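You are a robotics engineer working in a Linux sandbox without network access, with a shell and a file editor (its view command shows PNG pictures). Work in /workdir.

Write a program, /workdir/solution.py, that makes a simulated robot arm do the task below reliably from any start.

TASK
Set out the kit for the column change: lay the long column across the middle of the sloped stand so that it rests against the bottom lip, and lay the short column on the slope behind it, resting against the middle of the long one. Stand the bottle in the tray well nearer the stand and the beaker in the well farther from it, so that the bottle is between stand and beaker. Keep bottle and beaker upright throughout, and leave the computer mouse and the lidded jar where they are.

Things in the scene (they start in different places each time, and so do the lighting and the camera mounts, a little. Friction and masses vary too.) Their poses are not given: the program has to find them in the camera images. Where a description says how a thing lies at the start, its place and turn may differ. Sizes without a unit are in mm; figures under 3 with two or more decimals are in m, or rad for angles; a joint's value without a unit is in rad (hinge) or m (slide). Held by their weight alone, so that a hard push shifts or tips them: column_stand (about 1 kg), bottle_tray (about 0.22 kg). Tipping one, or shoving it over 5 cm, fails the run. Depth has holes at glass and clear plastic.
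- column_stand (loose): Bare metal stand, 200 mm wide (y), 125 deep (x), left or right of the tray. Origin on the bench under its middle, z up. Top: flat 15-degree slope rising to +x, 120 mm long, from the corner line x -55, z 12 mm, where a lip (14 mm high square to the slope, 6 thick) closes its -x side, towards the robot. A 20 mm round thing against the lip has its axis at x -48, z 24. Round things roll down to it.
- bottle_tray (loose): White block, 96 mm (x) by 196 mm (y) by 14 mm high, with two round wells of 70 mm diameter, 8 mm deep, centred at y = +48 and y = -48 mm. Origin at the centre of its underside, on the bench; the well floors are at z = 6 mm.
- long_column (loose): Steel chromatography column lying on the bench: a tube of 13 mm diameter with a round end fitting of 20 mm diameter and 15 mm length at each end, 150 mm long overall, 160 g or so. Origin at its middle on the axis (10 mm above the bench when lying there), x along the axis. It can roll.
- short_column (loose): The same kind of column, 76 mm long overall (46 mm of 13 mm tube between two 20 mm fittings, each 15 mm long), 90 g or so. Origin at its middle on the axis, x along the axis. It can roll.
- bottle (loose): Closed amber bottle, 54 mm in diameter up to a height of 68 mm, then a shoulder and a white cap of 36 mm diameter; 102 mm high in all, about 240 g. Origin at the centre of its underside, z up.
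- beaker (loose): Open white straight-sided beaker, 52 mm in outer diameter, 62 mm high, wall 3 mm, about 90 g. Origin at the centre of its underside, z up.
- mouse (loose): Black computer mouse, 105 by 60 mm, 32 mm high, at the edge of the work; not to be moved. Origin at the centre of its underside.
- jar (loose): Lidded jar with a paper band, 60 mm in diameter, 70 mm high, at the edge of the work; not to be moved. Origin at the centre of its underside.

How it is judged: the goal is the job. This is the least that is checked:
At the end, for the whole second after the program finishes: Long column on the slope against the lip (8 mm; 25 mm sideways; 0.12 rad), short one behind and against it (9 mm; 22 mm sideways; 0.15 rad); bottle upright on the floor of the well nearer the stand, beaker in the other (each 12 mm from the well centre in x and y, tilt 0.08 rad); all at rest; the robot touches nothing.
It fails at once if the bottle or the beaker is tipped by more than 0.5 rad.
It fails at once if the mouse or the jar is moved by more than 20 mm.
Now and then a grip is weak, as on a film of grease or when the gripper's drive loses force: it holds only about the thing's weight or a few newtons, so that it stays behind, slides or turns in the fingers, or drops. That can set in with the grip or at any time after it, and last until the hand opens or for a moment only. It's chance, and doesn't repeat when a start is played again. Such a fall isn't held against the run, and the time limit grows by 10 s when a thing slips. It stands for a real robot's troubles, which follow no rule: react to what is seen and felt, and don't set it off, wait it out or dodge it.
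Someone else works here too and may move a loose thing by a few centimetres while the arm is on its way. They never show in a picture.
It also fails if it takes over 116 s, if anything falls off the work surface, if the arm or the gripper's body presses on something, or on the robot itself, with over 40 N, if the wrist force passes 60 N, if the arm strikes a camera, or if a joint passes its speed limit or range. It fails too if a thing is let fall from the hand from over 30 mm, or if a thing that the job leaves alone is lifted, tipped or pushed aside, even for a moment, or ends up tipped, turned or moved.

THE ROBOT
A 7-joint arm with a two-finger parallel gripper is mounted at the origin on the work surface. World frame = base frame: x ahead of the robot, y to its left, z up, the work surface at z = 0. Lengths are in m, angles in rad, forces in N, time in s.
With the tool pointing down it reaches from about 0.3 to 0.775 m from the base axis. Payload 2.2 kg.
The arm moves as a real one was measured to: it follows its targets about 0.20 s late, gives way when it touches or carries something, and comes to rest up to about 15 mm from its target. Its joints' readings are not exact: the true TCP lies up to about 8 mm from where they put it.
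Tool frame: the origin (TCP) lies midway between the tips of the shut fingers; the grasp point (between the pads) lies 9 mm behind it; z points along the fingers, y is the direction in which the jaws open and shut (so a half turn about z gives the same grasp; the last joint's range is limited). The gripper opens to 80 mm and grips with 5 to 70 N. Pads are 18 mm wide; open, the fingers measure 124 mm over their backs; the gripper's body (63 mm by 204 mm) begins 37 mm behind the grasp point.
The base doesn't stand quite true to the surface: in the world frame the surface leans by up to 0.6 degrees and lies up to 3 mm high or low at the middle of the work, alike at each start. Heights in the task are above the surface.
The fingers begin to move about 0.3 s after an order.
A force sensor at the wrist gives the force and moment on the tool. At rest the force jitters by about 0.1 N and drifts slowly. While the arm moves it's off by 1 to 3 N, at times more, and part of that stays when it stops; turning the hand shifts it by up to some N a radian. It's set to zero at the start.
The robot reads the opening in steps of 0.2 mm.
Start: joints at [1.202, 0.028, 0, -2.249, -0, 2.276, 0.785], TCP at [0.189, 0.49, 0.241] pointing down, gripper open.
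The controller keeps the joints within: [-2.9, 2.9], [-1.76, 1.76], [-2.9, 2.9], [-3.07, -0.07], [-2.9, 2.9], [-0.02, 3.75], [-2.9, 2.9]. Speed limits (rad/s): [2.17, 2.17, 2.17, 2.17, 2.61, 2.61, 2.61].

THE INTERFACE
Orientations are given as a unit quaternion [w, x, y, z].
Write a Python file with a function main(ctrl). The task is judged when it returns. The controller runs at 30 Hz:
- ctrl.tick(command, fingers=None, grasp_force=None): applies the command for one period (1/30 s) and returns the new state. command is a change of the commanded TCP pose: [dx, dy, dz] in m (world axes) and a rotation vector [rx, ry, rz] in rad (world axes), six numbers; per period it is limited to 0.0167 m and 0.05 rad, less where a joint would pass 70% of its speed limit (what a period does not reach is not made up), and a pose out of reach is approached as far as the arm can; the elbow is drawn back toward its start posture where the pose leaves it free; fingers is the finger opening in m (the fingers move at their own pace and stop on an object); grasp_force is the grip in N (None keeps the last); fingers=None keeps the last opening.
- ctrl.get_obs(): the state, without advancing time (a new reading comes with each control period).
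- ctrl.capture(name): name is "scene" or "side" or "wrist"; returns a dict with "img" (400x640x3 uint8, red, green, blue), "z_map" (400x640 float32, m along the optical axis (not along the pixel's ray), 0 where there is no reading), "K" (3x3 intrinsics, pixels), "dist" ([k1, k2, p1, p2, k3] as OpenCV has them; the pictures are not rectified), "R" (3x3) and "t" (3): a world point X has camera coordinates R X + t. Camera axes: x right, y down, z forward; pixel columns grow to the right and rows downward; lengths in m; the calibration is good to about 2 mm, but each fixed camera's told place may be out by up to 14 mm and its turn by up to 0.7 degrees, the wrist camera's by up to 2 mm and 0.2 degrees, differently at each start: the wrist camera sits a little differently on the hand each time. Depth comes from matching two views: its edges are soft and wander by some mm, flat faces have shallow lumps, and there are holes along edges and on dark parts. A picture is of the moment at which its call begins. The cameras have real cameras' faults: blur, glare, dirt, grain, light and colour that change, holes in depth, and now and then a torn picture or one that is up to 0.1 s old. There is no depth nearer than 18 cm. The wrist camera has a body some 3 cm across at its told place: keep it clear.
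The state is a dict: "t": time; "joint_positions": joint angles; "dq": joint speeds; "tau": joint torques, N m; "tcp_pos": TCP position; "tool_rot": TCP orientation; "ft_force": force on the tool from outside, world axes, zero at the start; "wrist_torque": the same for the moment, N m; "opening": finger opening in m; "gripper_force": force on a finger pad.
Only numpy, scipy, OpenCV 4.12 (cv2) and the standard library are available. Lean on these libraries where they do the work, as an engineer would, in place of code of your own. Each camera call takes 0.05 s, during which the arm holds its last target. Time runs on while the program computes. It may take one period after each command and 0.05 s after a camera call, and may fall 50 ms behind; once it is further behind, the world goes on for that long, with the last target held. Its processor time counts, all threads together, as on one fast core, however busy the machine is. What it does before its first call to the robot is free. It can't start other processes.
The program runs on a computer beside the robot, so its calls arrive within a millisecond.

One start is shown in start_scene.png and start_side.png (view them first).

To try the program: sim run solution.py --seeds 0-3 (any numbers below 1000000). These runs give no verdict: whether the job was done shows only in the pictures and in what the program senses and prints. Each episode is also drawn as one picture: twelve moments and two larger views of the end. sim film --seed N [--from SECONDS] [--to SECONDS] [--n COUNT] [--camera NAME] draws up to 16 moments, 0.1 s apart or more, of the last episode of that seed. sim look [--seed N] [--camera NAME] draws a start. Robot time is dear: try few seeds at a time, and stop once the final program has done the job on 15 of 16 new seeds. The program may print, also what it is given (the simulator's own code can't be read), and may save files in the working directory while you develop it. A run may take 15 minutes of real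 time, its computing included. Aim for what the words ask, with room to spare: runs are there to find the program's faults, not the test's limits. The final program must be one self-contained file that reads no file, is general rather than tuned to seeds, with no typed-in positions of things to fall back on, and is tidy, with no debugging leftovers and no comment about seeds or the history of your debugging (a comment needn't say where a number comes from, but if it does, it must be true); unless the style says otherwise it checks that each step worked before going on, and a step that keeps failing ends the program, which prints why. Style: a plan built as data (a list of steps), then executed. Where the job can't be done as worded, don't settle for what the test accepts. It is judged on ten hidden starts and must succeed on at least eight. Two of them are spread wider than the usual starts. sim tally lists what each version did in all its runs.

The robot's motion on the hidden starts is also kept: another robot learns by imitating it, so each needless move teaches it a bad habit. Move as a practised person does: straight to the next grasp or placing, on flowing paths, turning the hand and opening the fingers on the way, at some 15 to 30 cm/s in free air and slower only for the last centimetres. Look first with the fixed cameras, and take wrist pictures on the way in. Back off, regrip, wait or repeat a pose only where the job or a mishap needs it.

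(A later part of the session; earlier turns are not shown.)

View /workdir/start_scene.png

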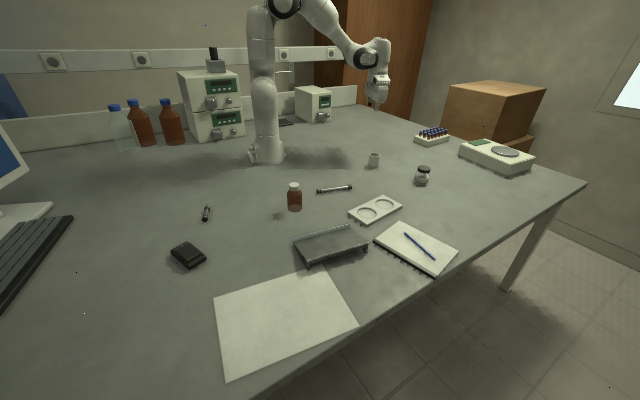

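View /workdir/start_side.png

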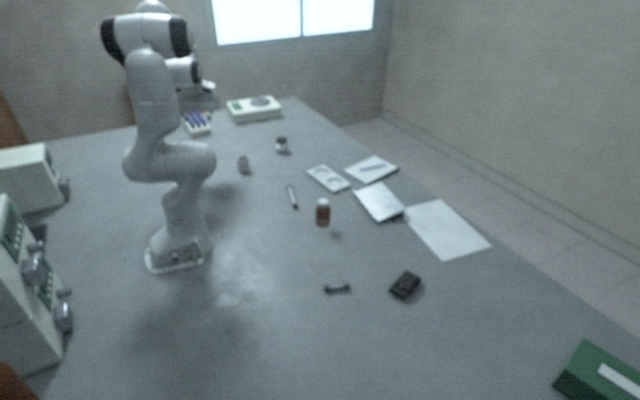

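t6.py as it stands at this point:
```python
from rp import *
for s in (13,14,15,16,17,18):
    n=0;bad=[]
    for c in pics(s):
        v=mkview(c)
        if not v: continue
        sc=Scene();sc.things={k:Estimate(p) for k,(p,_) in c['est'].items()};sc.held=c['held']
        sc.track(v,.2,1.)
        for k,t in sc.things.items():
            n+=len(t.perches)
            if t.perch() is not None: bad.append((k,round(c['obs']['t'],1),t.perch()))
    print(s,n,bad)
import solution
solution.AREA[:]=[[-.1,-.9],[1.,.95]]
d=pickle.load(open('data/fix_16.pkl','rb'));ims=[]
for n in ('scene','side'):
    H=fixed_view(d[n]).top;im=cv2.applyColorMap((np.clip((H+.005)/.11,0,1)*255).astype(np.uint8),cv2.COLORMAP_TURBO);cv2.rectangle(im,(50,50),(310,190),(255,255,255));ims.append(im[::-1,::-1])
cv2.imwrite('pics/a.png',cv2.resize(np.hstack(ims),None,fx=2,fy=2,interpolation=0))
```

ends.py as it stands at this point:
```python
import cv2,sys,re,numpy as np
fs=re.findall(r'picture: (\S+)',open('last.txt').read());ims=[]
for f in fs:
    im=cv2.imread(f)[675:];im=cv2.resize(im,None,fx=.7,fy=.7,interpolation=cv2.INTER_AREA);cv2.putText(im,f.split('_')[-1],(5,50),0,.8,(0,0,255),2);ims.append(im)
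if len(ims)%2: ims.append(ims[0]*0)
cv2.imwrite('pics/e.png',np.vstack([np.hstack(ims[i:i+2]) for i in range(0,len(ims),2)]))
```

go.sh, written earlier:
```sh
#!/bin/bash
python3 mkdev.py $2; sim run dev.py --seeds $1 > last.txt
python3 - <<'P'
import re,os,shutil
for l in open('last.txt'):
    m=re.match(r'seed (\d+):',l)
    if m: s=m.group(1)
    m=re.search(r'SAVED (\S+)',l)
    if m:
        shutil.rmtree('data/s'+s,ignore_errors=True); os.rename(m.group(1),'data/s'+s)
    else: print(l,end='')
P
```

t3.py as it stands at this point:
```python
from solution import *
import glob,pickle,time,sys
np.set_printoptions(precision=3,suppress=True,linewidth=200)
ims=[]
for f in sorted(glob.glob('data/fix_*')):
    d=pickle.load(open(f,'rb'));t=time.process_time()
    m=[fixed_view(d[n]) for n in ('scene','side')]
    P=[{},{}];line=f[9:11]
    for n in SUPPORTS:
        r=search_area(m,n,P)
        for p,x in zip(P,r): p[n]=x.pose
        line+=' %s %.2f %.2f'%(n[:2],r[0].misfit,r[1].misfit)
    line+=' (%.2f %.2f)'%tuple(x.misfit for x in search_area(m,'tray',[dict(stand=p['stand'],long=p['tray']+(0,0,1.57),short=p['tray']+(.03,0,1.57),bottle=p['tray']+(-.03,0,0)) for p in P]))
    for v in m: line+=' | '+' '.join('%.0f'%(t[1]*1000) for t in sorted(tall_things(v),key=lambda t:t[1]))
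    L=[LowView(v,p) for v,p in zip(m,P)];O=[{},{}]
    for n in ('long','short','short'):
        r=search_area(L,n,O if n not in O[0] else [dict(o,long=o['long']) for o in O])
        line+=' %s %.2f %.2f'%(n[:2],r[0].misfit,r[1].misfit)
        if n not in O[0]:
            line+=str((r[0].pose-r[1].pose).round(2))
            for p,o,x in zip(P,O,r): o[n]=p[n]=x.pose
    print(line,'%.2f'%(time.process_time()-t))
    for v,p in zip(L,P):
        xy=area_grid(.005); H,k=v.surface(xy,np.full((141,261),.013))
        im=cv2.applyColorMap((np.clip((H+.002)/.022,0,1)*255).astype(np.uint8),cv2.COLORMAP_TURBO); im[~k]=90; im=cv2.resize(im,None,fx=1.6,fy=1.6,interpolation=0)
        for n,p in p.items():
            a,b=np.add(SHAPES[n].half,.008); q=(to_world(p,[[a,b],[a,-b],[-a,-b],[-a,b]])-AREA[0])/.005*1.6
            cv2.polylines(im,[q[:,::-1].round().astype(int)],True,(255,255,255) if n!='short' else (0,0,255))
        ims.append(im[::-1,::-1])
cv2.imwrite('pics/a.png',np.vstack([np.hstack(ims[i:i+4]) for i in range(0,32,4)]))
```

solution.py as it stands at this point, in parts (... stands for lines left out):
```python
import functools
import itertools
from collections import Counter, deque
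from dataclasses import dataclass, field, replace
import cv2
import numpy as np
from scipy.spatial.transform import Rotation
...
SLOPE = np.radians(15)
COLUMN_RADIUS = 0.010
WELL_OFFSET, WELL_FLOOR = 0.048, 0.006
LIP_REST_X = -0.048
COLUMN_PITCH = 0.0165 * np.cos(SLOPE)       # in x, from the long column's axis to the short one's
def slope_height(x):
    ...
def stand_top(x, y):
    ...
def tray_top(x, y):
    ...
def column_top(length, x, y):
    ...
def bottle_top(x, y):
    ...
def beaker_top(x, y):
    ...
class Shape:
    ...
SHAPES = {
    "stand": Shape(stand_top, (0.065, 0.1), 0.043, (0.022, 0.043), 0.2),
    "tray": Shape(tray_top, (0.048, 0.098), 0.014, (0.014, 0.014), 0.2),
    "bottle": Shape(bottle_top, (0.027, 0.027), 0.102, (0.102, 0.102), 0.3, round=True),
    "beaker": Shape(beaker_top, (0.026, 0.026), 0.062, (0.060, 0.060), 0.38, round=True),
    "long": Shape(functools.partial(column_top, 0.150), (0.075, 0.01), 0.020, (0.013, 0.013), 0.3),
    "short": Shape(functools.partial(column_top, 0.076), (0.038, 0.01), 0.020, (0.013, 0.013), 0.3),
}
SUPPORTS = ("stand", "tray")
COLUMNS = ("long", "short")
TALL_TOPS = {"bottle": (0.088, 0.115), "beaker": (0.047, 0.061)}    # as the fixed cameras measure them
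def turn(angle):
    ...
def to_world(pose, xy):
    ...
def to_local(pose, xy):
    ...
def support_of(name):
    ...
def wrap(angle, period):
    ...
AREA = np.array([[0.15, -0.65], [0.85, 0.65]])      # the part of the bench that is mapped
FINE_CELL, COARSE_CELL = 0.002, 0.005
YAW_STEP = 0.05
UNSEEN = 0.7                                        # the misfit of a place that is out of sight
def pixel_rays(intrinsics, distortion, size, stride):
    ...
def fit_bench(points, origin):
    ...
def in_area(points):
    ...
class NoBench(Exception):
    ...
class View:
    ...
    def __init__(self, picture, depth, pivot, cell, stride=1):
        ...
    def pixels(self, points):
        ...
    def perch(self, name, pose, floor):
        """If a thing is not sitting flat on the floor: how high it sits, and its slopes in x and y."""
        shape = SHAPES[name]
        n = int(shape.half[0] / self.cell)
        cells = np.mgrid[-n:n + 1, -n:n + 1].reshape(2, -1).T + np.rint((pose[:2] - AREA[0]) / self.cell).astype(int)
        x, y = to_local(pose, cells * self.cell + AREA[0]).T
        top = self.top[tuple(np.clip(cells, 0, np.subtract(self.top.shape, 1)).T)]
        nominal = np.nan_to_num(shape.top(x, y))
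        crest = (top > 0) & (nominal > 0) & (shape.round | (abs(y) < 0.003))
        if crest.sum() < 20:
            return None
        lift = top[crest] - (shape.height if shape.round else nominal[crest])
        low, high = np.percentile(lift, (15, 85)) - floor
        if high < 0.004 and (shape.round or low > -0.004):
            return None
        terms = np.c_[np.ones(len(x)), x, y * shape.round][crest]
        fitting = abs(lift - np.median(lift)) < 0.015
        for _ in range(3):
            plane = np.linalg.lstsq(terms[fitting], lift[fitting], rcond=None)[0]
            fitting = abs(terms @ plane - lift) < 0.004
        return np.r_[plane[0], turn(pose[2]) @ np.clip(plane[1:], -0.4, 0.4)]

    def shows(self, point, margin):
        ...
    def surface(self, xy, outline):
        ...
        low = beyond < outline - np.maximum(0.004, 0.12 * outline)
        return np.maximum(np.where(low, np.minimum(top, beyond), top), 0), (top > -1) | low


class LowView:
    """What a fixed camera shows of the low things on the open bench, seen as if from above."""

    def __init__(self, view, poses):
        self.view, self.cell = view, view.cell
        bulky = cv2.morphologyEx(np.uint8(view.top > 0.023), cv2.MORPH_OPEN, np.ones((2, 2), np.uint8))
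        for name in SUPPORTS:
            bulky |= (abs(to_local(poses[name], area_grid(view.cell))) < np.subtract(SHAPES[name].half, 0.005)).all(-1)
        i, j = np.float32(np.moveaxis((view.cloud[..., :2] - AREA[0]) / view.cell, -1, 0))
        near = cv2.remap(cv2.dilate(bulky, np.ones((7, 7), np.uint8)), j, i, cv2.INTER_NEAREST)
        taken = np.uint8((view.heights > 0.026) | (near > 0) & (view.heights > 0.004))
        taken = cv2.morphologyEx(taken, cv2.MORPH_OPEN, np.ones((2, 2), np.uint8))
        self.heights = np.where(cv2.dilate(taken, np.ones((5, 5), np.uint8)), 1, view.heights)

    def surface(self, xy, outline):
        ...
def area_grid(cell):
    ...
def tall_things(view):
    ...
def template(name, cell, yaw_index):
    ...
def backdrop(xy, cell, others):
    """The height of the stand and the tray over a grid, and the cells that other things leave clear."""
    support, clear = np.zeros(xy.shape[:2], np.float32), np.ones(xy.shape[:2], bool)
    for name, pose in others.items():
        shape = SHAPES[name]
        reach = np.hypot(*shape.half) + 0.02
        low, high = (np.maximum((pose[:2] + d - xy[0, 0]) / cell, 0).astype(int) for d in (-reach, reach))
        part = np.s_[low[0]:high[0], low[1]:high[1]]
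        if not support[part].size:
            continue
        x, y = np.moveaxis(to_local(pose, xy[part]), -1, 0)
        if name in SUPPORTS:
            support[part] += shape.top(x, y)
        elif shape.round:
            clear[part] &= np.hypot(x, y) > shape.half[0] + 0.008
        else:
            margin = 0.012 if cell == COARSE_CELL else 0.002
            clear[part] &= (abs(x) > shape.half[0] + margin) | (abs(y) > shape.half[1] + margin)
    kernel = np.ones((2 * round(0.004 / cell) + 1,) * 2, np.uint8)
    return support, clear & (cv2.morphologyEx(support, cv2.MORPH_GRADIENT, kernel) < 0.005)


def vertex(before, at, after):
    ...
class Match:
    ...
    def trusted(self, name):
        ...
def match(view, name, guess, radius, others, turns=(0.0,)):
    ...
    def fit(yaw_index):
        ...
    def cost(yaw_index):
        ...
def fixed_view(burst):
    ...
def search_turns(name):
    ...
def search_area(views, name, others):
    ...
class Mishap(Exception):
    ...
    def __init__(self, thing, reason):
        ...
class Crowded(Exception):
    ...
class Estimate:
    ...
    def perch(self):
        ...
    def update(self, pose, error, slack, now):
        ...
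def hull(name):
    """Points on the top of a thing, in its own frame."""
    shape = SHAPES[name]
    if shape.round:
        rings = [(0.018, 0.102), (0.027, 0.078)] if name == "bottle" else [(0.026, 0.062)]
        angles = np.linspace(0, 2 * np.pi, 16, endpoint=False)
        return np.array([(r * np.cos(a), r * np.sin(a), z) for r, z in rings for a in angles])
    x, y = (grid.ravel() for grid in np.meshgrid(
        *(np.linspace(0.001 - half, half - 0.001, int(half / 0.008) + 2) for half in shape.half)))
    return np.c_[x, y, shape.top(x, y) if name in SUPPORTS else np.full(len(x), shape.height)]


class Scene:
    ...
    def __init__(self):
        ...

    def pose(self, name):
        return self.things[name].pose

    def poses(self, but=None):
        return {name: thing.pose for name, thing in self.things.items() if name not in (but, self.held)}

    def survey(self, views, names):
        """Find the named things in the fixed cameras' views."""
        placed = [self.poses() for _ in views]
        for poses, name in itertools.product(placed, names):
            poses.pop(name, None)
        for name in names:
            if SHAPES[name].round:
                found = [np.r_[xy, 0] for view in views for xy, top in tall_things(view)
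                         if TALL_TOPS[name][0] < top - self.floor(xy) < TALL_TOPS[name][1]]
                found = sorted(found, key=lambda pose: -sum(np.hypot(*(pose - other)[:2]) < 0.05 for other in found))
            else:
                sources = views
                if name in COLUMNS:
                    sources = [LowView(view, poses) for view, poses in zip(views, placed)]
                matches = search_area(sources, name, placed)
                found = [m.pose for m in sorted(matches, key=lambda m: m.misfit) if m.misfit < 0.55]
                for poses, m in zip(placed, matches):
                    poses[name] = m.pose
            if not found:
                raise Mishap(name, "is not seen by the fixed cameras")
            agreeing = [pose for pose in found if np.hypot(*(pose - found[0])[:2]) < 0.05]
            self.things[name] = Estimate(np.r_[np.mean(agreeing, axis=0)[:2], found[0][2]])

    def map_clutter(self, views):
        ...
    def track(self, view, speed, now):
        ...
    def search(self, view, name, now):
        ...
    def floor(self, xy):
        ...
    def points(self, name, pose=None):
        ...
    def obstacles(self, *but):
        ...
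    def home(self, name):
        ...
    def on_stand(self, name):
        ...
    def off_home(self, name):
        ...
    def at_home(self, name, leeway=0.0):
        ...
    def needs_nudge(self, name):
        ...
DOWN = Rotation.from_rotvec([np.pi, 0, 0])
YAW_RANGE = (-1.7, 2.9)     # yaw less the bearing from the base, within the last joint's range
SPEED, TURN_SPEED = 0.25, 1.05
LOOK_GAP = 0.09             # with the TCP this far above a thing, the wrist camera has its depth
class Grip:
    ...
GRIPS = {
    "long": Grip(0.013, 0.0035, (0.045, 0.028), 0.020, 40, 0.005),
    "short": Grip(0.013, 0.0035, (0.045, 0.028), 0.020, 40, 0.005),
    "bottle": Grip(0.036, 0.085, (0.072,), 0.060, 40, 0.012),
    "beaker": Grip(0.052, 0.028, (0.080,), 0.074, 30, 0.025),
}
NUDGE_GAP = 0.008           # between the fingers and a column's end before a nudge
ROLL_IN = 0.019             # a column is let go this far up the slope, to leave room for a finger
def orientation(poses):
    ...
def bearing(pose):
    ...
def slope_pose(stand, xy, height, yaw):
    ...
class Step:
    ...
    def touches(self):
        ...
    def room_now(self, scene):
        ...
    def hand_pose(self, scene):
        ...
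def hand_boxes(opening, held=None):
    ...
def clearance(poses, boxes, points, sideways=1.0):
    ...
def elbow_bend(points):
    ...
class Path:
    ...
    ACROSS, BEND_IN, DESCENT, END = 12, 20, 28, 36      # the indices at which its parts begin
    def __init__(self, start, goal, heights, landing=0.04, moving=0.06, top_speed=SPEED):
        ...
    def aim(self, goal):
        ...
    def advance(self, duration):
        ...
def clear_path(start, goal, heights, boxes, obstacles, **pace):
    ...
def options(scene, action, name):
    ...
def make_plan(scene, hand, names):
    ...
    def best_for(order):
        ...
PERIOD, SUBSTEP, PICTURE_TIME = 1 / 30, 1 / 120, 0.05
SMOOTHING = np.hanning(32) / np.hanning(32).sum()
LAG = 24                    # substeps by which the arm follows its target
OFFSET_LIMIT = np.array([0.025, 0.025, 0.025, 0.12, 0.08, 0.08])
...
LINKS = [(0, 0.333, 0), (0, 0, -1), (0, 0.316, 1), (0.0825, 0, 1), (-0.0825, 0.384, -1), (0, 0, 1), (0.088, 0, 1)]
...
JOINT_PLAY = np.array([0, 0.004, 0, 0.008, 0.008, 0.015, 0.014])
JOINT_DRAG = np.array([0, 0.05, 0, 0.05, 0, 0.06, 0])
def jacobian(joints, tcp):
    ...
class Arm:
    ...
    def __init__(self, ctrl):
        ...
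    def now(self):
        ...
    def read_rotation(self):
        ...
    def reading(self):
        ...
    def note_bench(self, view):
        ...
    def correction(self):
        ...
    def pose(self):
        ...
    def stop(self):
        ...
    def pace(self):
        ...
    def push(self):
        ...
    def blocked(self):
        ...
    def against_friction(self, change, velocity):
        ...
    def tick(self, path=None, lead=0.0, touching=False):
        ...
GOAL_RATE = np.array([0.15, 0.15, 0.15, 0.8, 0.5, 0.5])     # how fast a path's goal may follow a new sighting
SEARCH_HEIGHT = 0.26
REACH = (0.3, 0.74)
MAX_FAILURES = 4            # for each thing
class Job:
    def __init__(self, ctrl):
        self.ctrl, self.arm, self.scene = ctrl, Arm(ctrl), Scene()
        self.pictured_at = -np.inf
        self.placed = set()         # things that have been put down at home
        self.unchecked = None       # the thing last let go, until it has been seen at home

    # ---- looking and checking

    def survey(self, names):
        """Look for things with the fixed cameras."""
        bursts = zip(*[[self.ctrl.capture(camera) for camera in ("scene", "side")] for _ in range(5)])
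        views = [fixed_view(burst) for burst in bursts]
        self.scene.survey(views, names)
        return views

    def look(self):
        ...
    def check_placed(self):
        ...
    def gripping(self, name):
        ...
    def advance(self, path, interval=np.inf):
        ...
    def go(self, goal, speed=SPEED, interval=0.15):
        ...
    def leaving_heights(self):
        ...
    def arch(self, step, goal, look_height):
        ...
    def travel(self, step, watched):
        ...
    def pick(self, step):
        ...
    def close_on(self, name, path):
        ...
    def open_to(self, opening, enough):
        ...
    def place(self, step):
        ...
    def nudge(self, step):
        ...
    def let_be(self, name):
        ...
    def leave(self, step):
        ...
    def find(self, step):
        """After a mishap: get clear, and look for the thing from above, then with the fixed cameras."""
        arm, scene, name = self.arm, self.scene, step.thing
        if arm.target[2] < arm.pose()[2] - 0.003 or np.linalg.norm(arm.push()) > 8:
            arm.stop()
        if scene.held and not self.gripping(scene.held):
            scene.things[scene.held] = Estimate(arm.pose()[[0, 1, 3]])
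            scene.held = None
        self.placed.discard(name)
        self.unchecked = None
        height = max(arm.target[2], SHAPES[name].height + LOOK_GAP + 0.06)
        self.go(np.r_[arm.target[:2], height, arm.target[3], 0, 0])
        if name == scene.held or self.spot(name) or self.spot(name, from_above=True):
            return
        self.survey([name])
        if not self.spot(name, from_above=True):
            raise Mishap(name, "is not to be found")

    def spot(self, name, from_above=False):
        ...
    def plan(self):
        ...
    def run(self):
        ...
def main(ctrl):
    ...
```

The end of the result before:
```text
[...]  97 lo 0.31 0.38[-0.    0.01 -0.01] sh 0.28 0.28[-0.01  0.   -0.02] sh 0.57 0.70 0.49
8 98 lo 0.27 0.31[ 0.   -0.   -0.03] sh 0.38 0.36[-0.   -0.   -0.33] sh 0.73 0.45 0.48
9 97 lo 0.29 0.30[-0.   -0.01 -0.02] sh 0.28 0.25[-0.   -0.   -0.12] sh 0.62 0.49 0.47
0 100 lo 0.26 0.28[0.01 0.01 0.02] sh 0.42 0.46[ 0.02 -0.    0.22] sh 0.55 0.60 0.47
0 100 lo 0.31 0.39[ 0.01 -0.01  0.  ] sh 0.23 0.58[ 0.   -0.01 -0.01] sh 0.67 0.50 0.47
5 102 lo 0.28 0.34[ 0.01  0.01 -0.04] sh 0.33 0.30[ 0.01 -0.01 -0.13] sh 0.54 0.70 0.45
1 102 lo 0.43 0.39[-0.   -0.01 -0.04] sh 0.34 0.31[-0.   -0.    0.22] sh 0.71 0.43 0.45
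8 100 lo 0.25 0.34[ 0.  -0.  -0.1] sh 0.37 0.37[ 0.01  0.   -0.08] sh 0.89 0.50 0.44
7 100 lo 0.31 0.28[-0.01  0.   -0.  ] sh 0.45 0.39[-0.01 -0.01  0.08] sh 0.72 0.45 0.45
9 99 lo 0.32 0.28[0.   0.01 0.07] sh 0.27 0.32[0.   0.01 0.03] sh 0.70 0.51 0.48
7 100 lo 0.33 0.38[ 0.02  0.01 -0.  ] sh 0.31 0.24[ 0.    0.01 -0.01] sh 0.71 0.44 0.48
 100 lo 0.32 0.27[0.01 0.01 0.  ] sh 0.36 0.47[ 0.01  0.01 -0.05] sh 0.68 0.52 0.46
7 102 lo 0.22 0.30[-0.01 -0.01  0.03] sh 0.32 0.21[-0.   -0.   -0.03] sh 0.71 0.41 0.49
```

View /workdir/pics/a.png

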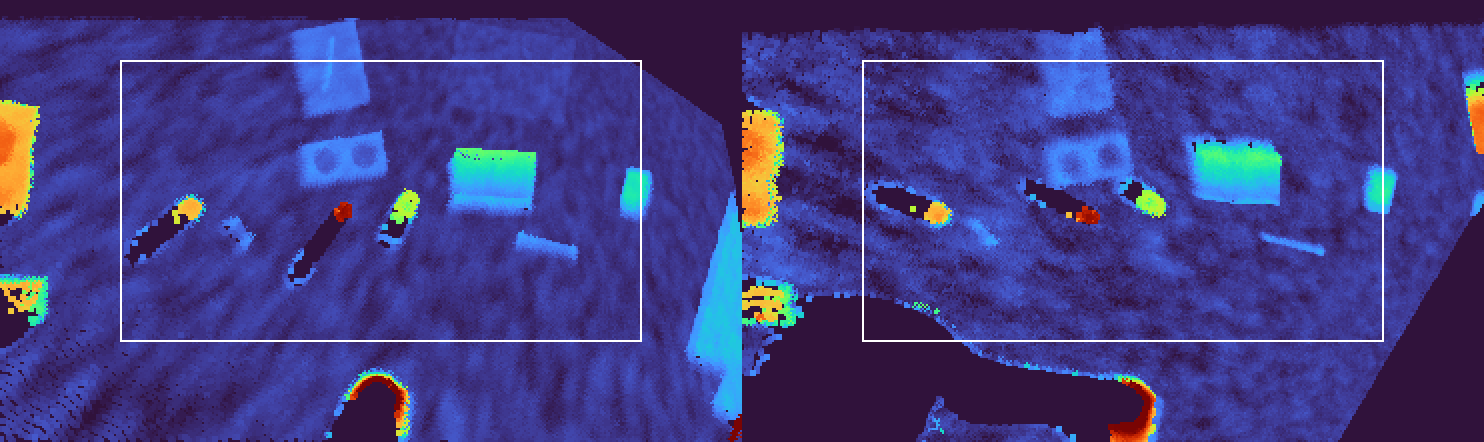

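```bash
cd /workdir; python3 - <<'E'
s=open('solution.py').read()
def rep(a,b):
    global s
    assert s.count(a)>=1,a
    s=s.replace(a,b)
def cut(a,b,new=''):
    global s
    i=s.index(a);j=s.index(b,i);s=s[:i]+new+s[j:]
cut("        low, high = np.percentile(lift","        terms = np.c_[np.ones(len(x))")
rep('''        return np.r_[plane[0], turn(pose[2]) @ np.clip(plane[1:], -0.4, 0.4)]
''','''        if shape.round:
            propped = plane[0] > floor + 0.0015 and np.percentile(lift, 85) > floor + 0.004
        else:
            propped = abs(plane[0] - floor) > 0.003 or abs(plane[1]) > 0.07
        return np.r_[plane[0], turn(pose[2]) @ np.clip(plane[1:], -0.4, 0.4)] if propped else None
''')
cut("    def __init__(self, view, poses):","        i, j = np.float32(np.moveaxis",'''    def __init__(self, view, poses, ruled_out):
        self.view, self.cell = view, view.cell
        xy = area_grid(view.cell)
        bulky = cv2.morphologyEx(np.uint8(view.top > 0.024), cv2.MORPH_OPEN, np.ones((2, 2), np.uint8))
        beyond = np.min([(abs(to_local(poses[name], xy)) - SHAPES[name].half).max(-1) for name in SUPPORTS], axis=0)
        for _ in range(4):                              # take in the sloping flanks of bulky things
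            bulky = cv2.dilate(bulky, None) & (view.top > 0.01) & (beyond > 0.015)
        bulky |= beyond < -0.005
        for place in ruled_out:
            bulky |= np.linalg.norm(xy - place, axis=-1) < 0.05
''')
rep("LowView(view, poses) for","LowView(view, poses, ruled_out) for")
rep('''def survey(self, views, names):
        """Find the named things in the fixed cameras' views."""''','''def survey(self, views, names, ruled_out=()):
        """Find the named things in the fixed cameras' views, but not at the places ruled out."""''')
rep('''TALL_TOPS[name][1]]
''','''TALL_TOPS[name][1]
                         and all(np.hypot(*(xy - place)) > 0.03 for place in ruled_out)]
''')
rep('''    def survey(self, names):''','''    def survey(self, names, ruled_out=()):''')
rep("self.scene.survey(views, names)","self.scene.survey(views, names, ruled_out)")
rep("self.survey([name])","self.survey([name], ruled_out=[scene.pose(name)[:2]])")
open('solution.py','w').write(s)
E
export OPENBLAS_NUM_THREADS=1 OPENCV_FOR_THREADS_NUM=1; python3 t6.py; sed -i 's/LowView(v,p)/LowView(v,p,())/' t3.py; python3 t3.py 2>&1| cut -c60-
cat > inj1.py <<'E'
# drop each thing once, at a random moment of its first carry
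_rng=np.random.default_rng(); _st={}
def HOOK(r,f,g):
    h=r.job.scene.held; t=r.job.arm.now
    if h and h not in _st: _st[h]=t+_rng.uniform(.3,2.4)
    for k,t0 in _st.items():
        if t0<=t<t0+.22 and h==k:
            if t-t0<.034: print('   INJECT',k,'%.2f'%t,r.job.arm.pose()[:3].round(3))
            return GRIPS[k].width+.02,g
    return f,g
E
./go.sh 19-21 inj1.py; python3 ends.py
```

```text
13 42 []
14 59 []
15 61 []
16 52 []
17 55 []
18 50 []
6 102 lo 0.27 0.29[ 0.01 -0.01 -0.01] sh 0.29 0.34[ 0.   -0.   -0.04] sh 0.53 0.70 0.57
7 96 lo 0.30 0.31[ 0.   -0.   -0.02] sh 0.29 0.28[-0.01 -0.01 -0.02] sh 0.71 0.48 0.51
8 100 lo 0.29 0.30[ 0.01 -0.01 -0.05] sh 0.27 0.30[ 0.01 -0.01 -0.05] sh 0.69 0.45 0.51
 97 lo 0.31 0.38[-0.    0.01 -0.01] sh 0.28 0.28[-0.01  0.   -0.02] sh 0.57 0.70 0.52
8 98 lo 0.27 0.31[ 0.   -0.   -0.03] sh 0.38 0.36[-0.   -0.   -0.33] sh 0.73 0.45 0.52
9 97 lo 0.29 0.30[-0.   -0.01 -0.02] sh 0.28 0.25[-0.   -0.   -0.12] sh 0.62 0.49 0.50
0 100 lo 0.26 0.28[0.01 0.01 0.02] sh 0.42 0.46[ 0.02 -0.    0.22] sh 0.55 0.60 0.50
0 100 lo 0.31 0.39[ 0.01 -0.01  0.  ] sh 0.23 0.67[-0.04 -0.01 -0.08] sh 0.67 0.50 0.50
5 102 lo 0.28 0.34[ 0.01  0.01 -0.04] sh 0.33 0.30[ 0.01 -0.01 -0.13] sh 0.66 0.54 0.49
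1 102 lo 0.51 0.47[ 0.01  0.02 -0.03] sh 0.63 0.36[-0.    0.    0.15] sh 0.70 0.38 0.50
8 100 lo 0.25 0.34[ 0.  -0.  -0.1] sh 0.37 0.37[ 0.01  0.   -0.08] sh 0.89 0.50 0.50
7 100 lo 0.31 0.28[-0.01  0.   -0.  ] sh 0.45 0.39[-0.01 -0.01  0.08] sh 0.72 0.45 0.51
9 99 lo 0.32 0.28[0.   0.01 0.07] sh 0.27 0.32[0.   0.01 0.03] sh 0.70 0.51 0.52
7 100 lo 0.33 0.38[ 0.02  0.01 -0.  ] sh 0.31 0.24[ 0.    0.01 -0.01] sh 0.73 0.44 0.51
 100 lo 0.32 0.27[0.01 0.01 0.  ] sh 0.36 0.47[ 0.01  0.01 -0.05] sh 0.68 0.52 0.50
7 102 lo 0.22 0.30[-0.01 -0.01  0.03] sh 0.32 0.21[-0.   -0.   -0.03] sh 0.71 0.41 0.51
seed 19: ran (21.2 s, 0.78 s of it while the program computed)
  peaks (forces smoothed over 0.04 s; joint_speed as a share of its limit): {'wrist_N': 2.22, 'joint_speed': 0.43}
  printed:
    {'stand': [0.626, -0.061, -0.19], 'tray': [0.624, 0.34, 0.006], 'bottle': [0.3199999928474426, -0.38499999046325684, 0.0], 'beaker': [0.5370000004768372, 0.16200000047683716, 0.0], 'long': [0.532, -0.015, 1.057], 'short': [0.46, 0.274, 1.529]}
    0.91 pick long yaw 0.81 skew -0.25 open 0.028 room 0.005
    At 4.6 s, in 'pick long': long: is not to be seen where it was
    4.56 find long yaw 0.00 skew 0.0 open 0.0 room 0.000
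    9.74 pick beaker yaw 0.79 skew 0 open 0.08 room 0.024
    12.38 place beaker yaw 1.05 skew 0 open 0.074 room 0.087
       INJECT beaker 13.88 [0.603 0.331 0.113]
    At 14.3 s, in 'place beaker': beaker: slipped out of the fingers
    14.28 find beaker yaw 0.00 skew 0.0 open 0.0 room 0.000
    At 17.7 s, in 'find beaker': beaker: is not to be found
    17.68 find beaker yaw 0.00 skew 0.0 open 0.0 room 0.000
    At 17.9 s, in 'find beaker': beaker: is not seen by the fixed cameras
    17.88 find beaker yaw 0.00 skew 0.0 open 0.0 room 0.000
    At 18.6 s, in 'find beaker': beaker: is not seen by the fixed cameras
    18.57 find beaker yaw 0.00 skew 0.0 open 0.0 room 0.000
    At 19.3 s, in 'find beaker': beaker: is not seen by the fixed cameras
    Giving up. beaker: is not seen by the fixed cameras
seed 20: ran (12.07 s, 0.58 s of it while the program computed)
  peaks (forces smoothed over 0.04 s; joint_speed as a share of its limit): {'wrist_N': 4.62, 'joint_speed': 0.33}; upsets: ['long_column was moved 26 mm at 3.8 s']
  printed:
    {'stand': [0.674, -0.238, 0.03], 'tray': [0.625, 0.101, 0.203], 'bottle': [0.4740000069141388, 0.125, 0.0], 'beaker': [0.3490000069141388, -0.2939999997615814, 0.0], 'long': [0.531, -0.127, 1.406], 'short': [0.422, 0.282, 0.143]}
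    0.93 pick bottle yaw 1.25 skew 0 open 0.072 room 0.085
    4.83 place bottle yaw 1.25 skew 0 open 0.06 room 0.100
       INJECT bottle 5.78 [0.561 0.097 0.147]
    At 6.2 s, in 'place bottle': bottle: slipped out of the fingers
    6.17 find bottle yaw 0.00 skew 0.0 open 0.0 room 0.000
    At 8.0 s, in 'find bottle': bottle: is not seen by the fixed cameras
    7.96 find bottle yaw 0.00 skew 0.0 open 0.0 room 0.000
    At 8.7 s, in 'find bottle': bottle: is not seen by the fixed cameras
    8.66 find bottle yaw 0.00 skew 0.0 open 0.0 room 0.000
    At 9.4 s, in 'find bottle': bottle: is not seen by the fixed cameras
    9.36 find bottle yaw 0.00 skew 0.0 open 0.0 room 0.000
    At 10.1 s, in 'find bottle': bottle: is not seen by the fixed cameras
    Giving up. bottle: is not seen by the fixed cameras
seed 21: ran (21.03 s, 1.62 s of it while the program computed)
  peaks (forces smoothed over 0.04 s; joint_speed as a share of its limit): {'wrist_N': 2.87, 'joint_speed': 0.47}
  printed:
    {'stand': [0.594, 0.297, -0.195], 'tray': [0.579, -0.264, -0.161], 'bottle': [0.4790000021457672, -0.13600000739097595, 0.0], 'beaker': [0.30799999833106995, -0.30799999833106995, 0.0], 'long': [0.422, 0.147, -1.245], 'short': [0.365, 0.447, 1.436]}
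    0.91 pick long yaw 1.90 skew 0 open 0.045 room 0.025
    4.69 place long yaw 1.38 skew 0 open 0.02 room 0.062
       INJECT long 5.86 [0.495 0.22  0.134]
    At 6.3 s, in 'place long': long: slipped out of the fingers
    6.26 find long yaw 0.00 skew 0.0 open 0.0 room 0.000
    At 11.4 s, in 'find long': long: is not to be found
    11.38 find long yaw 0.00 skew 0.0 open 0.0 room 0.000
    At 15.4 s, in 'find long': long: is not to be found
    15.45 find long yaw 0.00 skew 0.0 open 0.0 room 0.000
    At 17.5 s, in 'find long': long: is not to be found
    17.53 find long yaw 0.00 skew 0.0 open 0.0 room 0.000
    At 19.5 s, in 'find long': long: is not to be found
    Giving up. long: is not to be found
seed 19 drawn, picture: /workdir/pics/film_34_19.png
seed 20 drawn, picture: /workdir/pics/film_34_20.png
seed 21 drawn, picture: /workdir/pics/film_34_21.png
3 run
```

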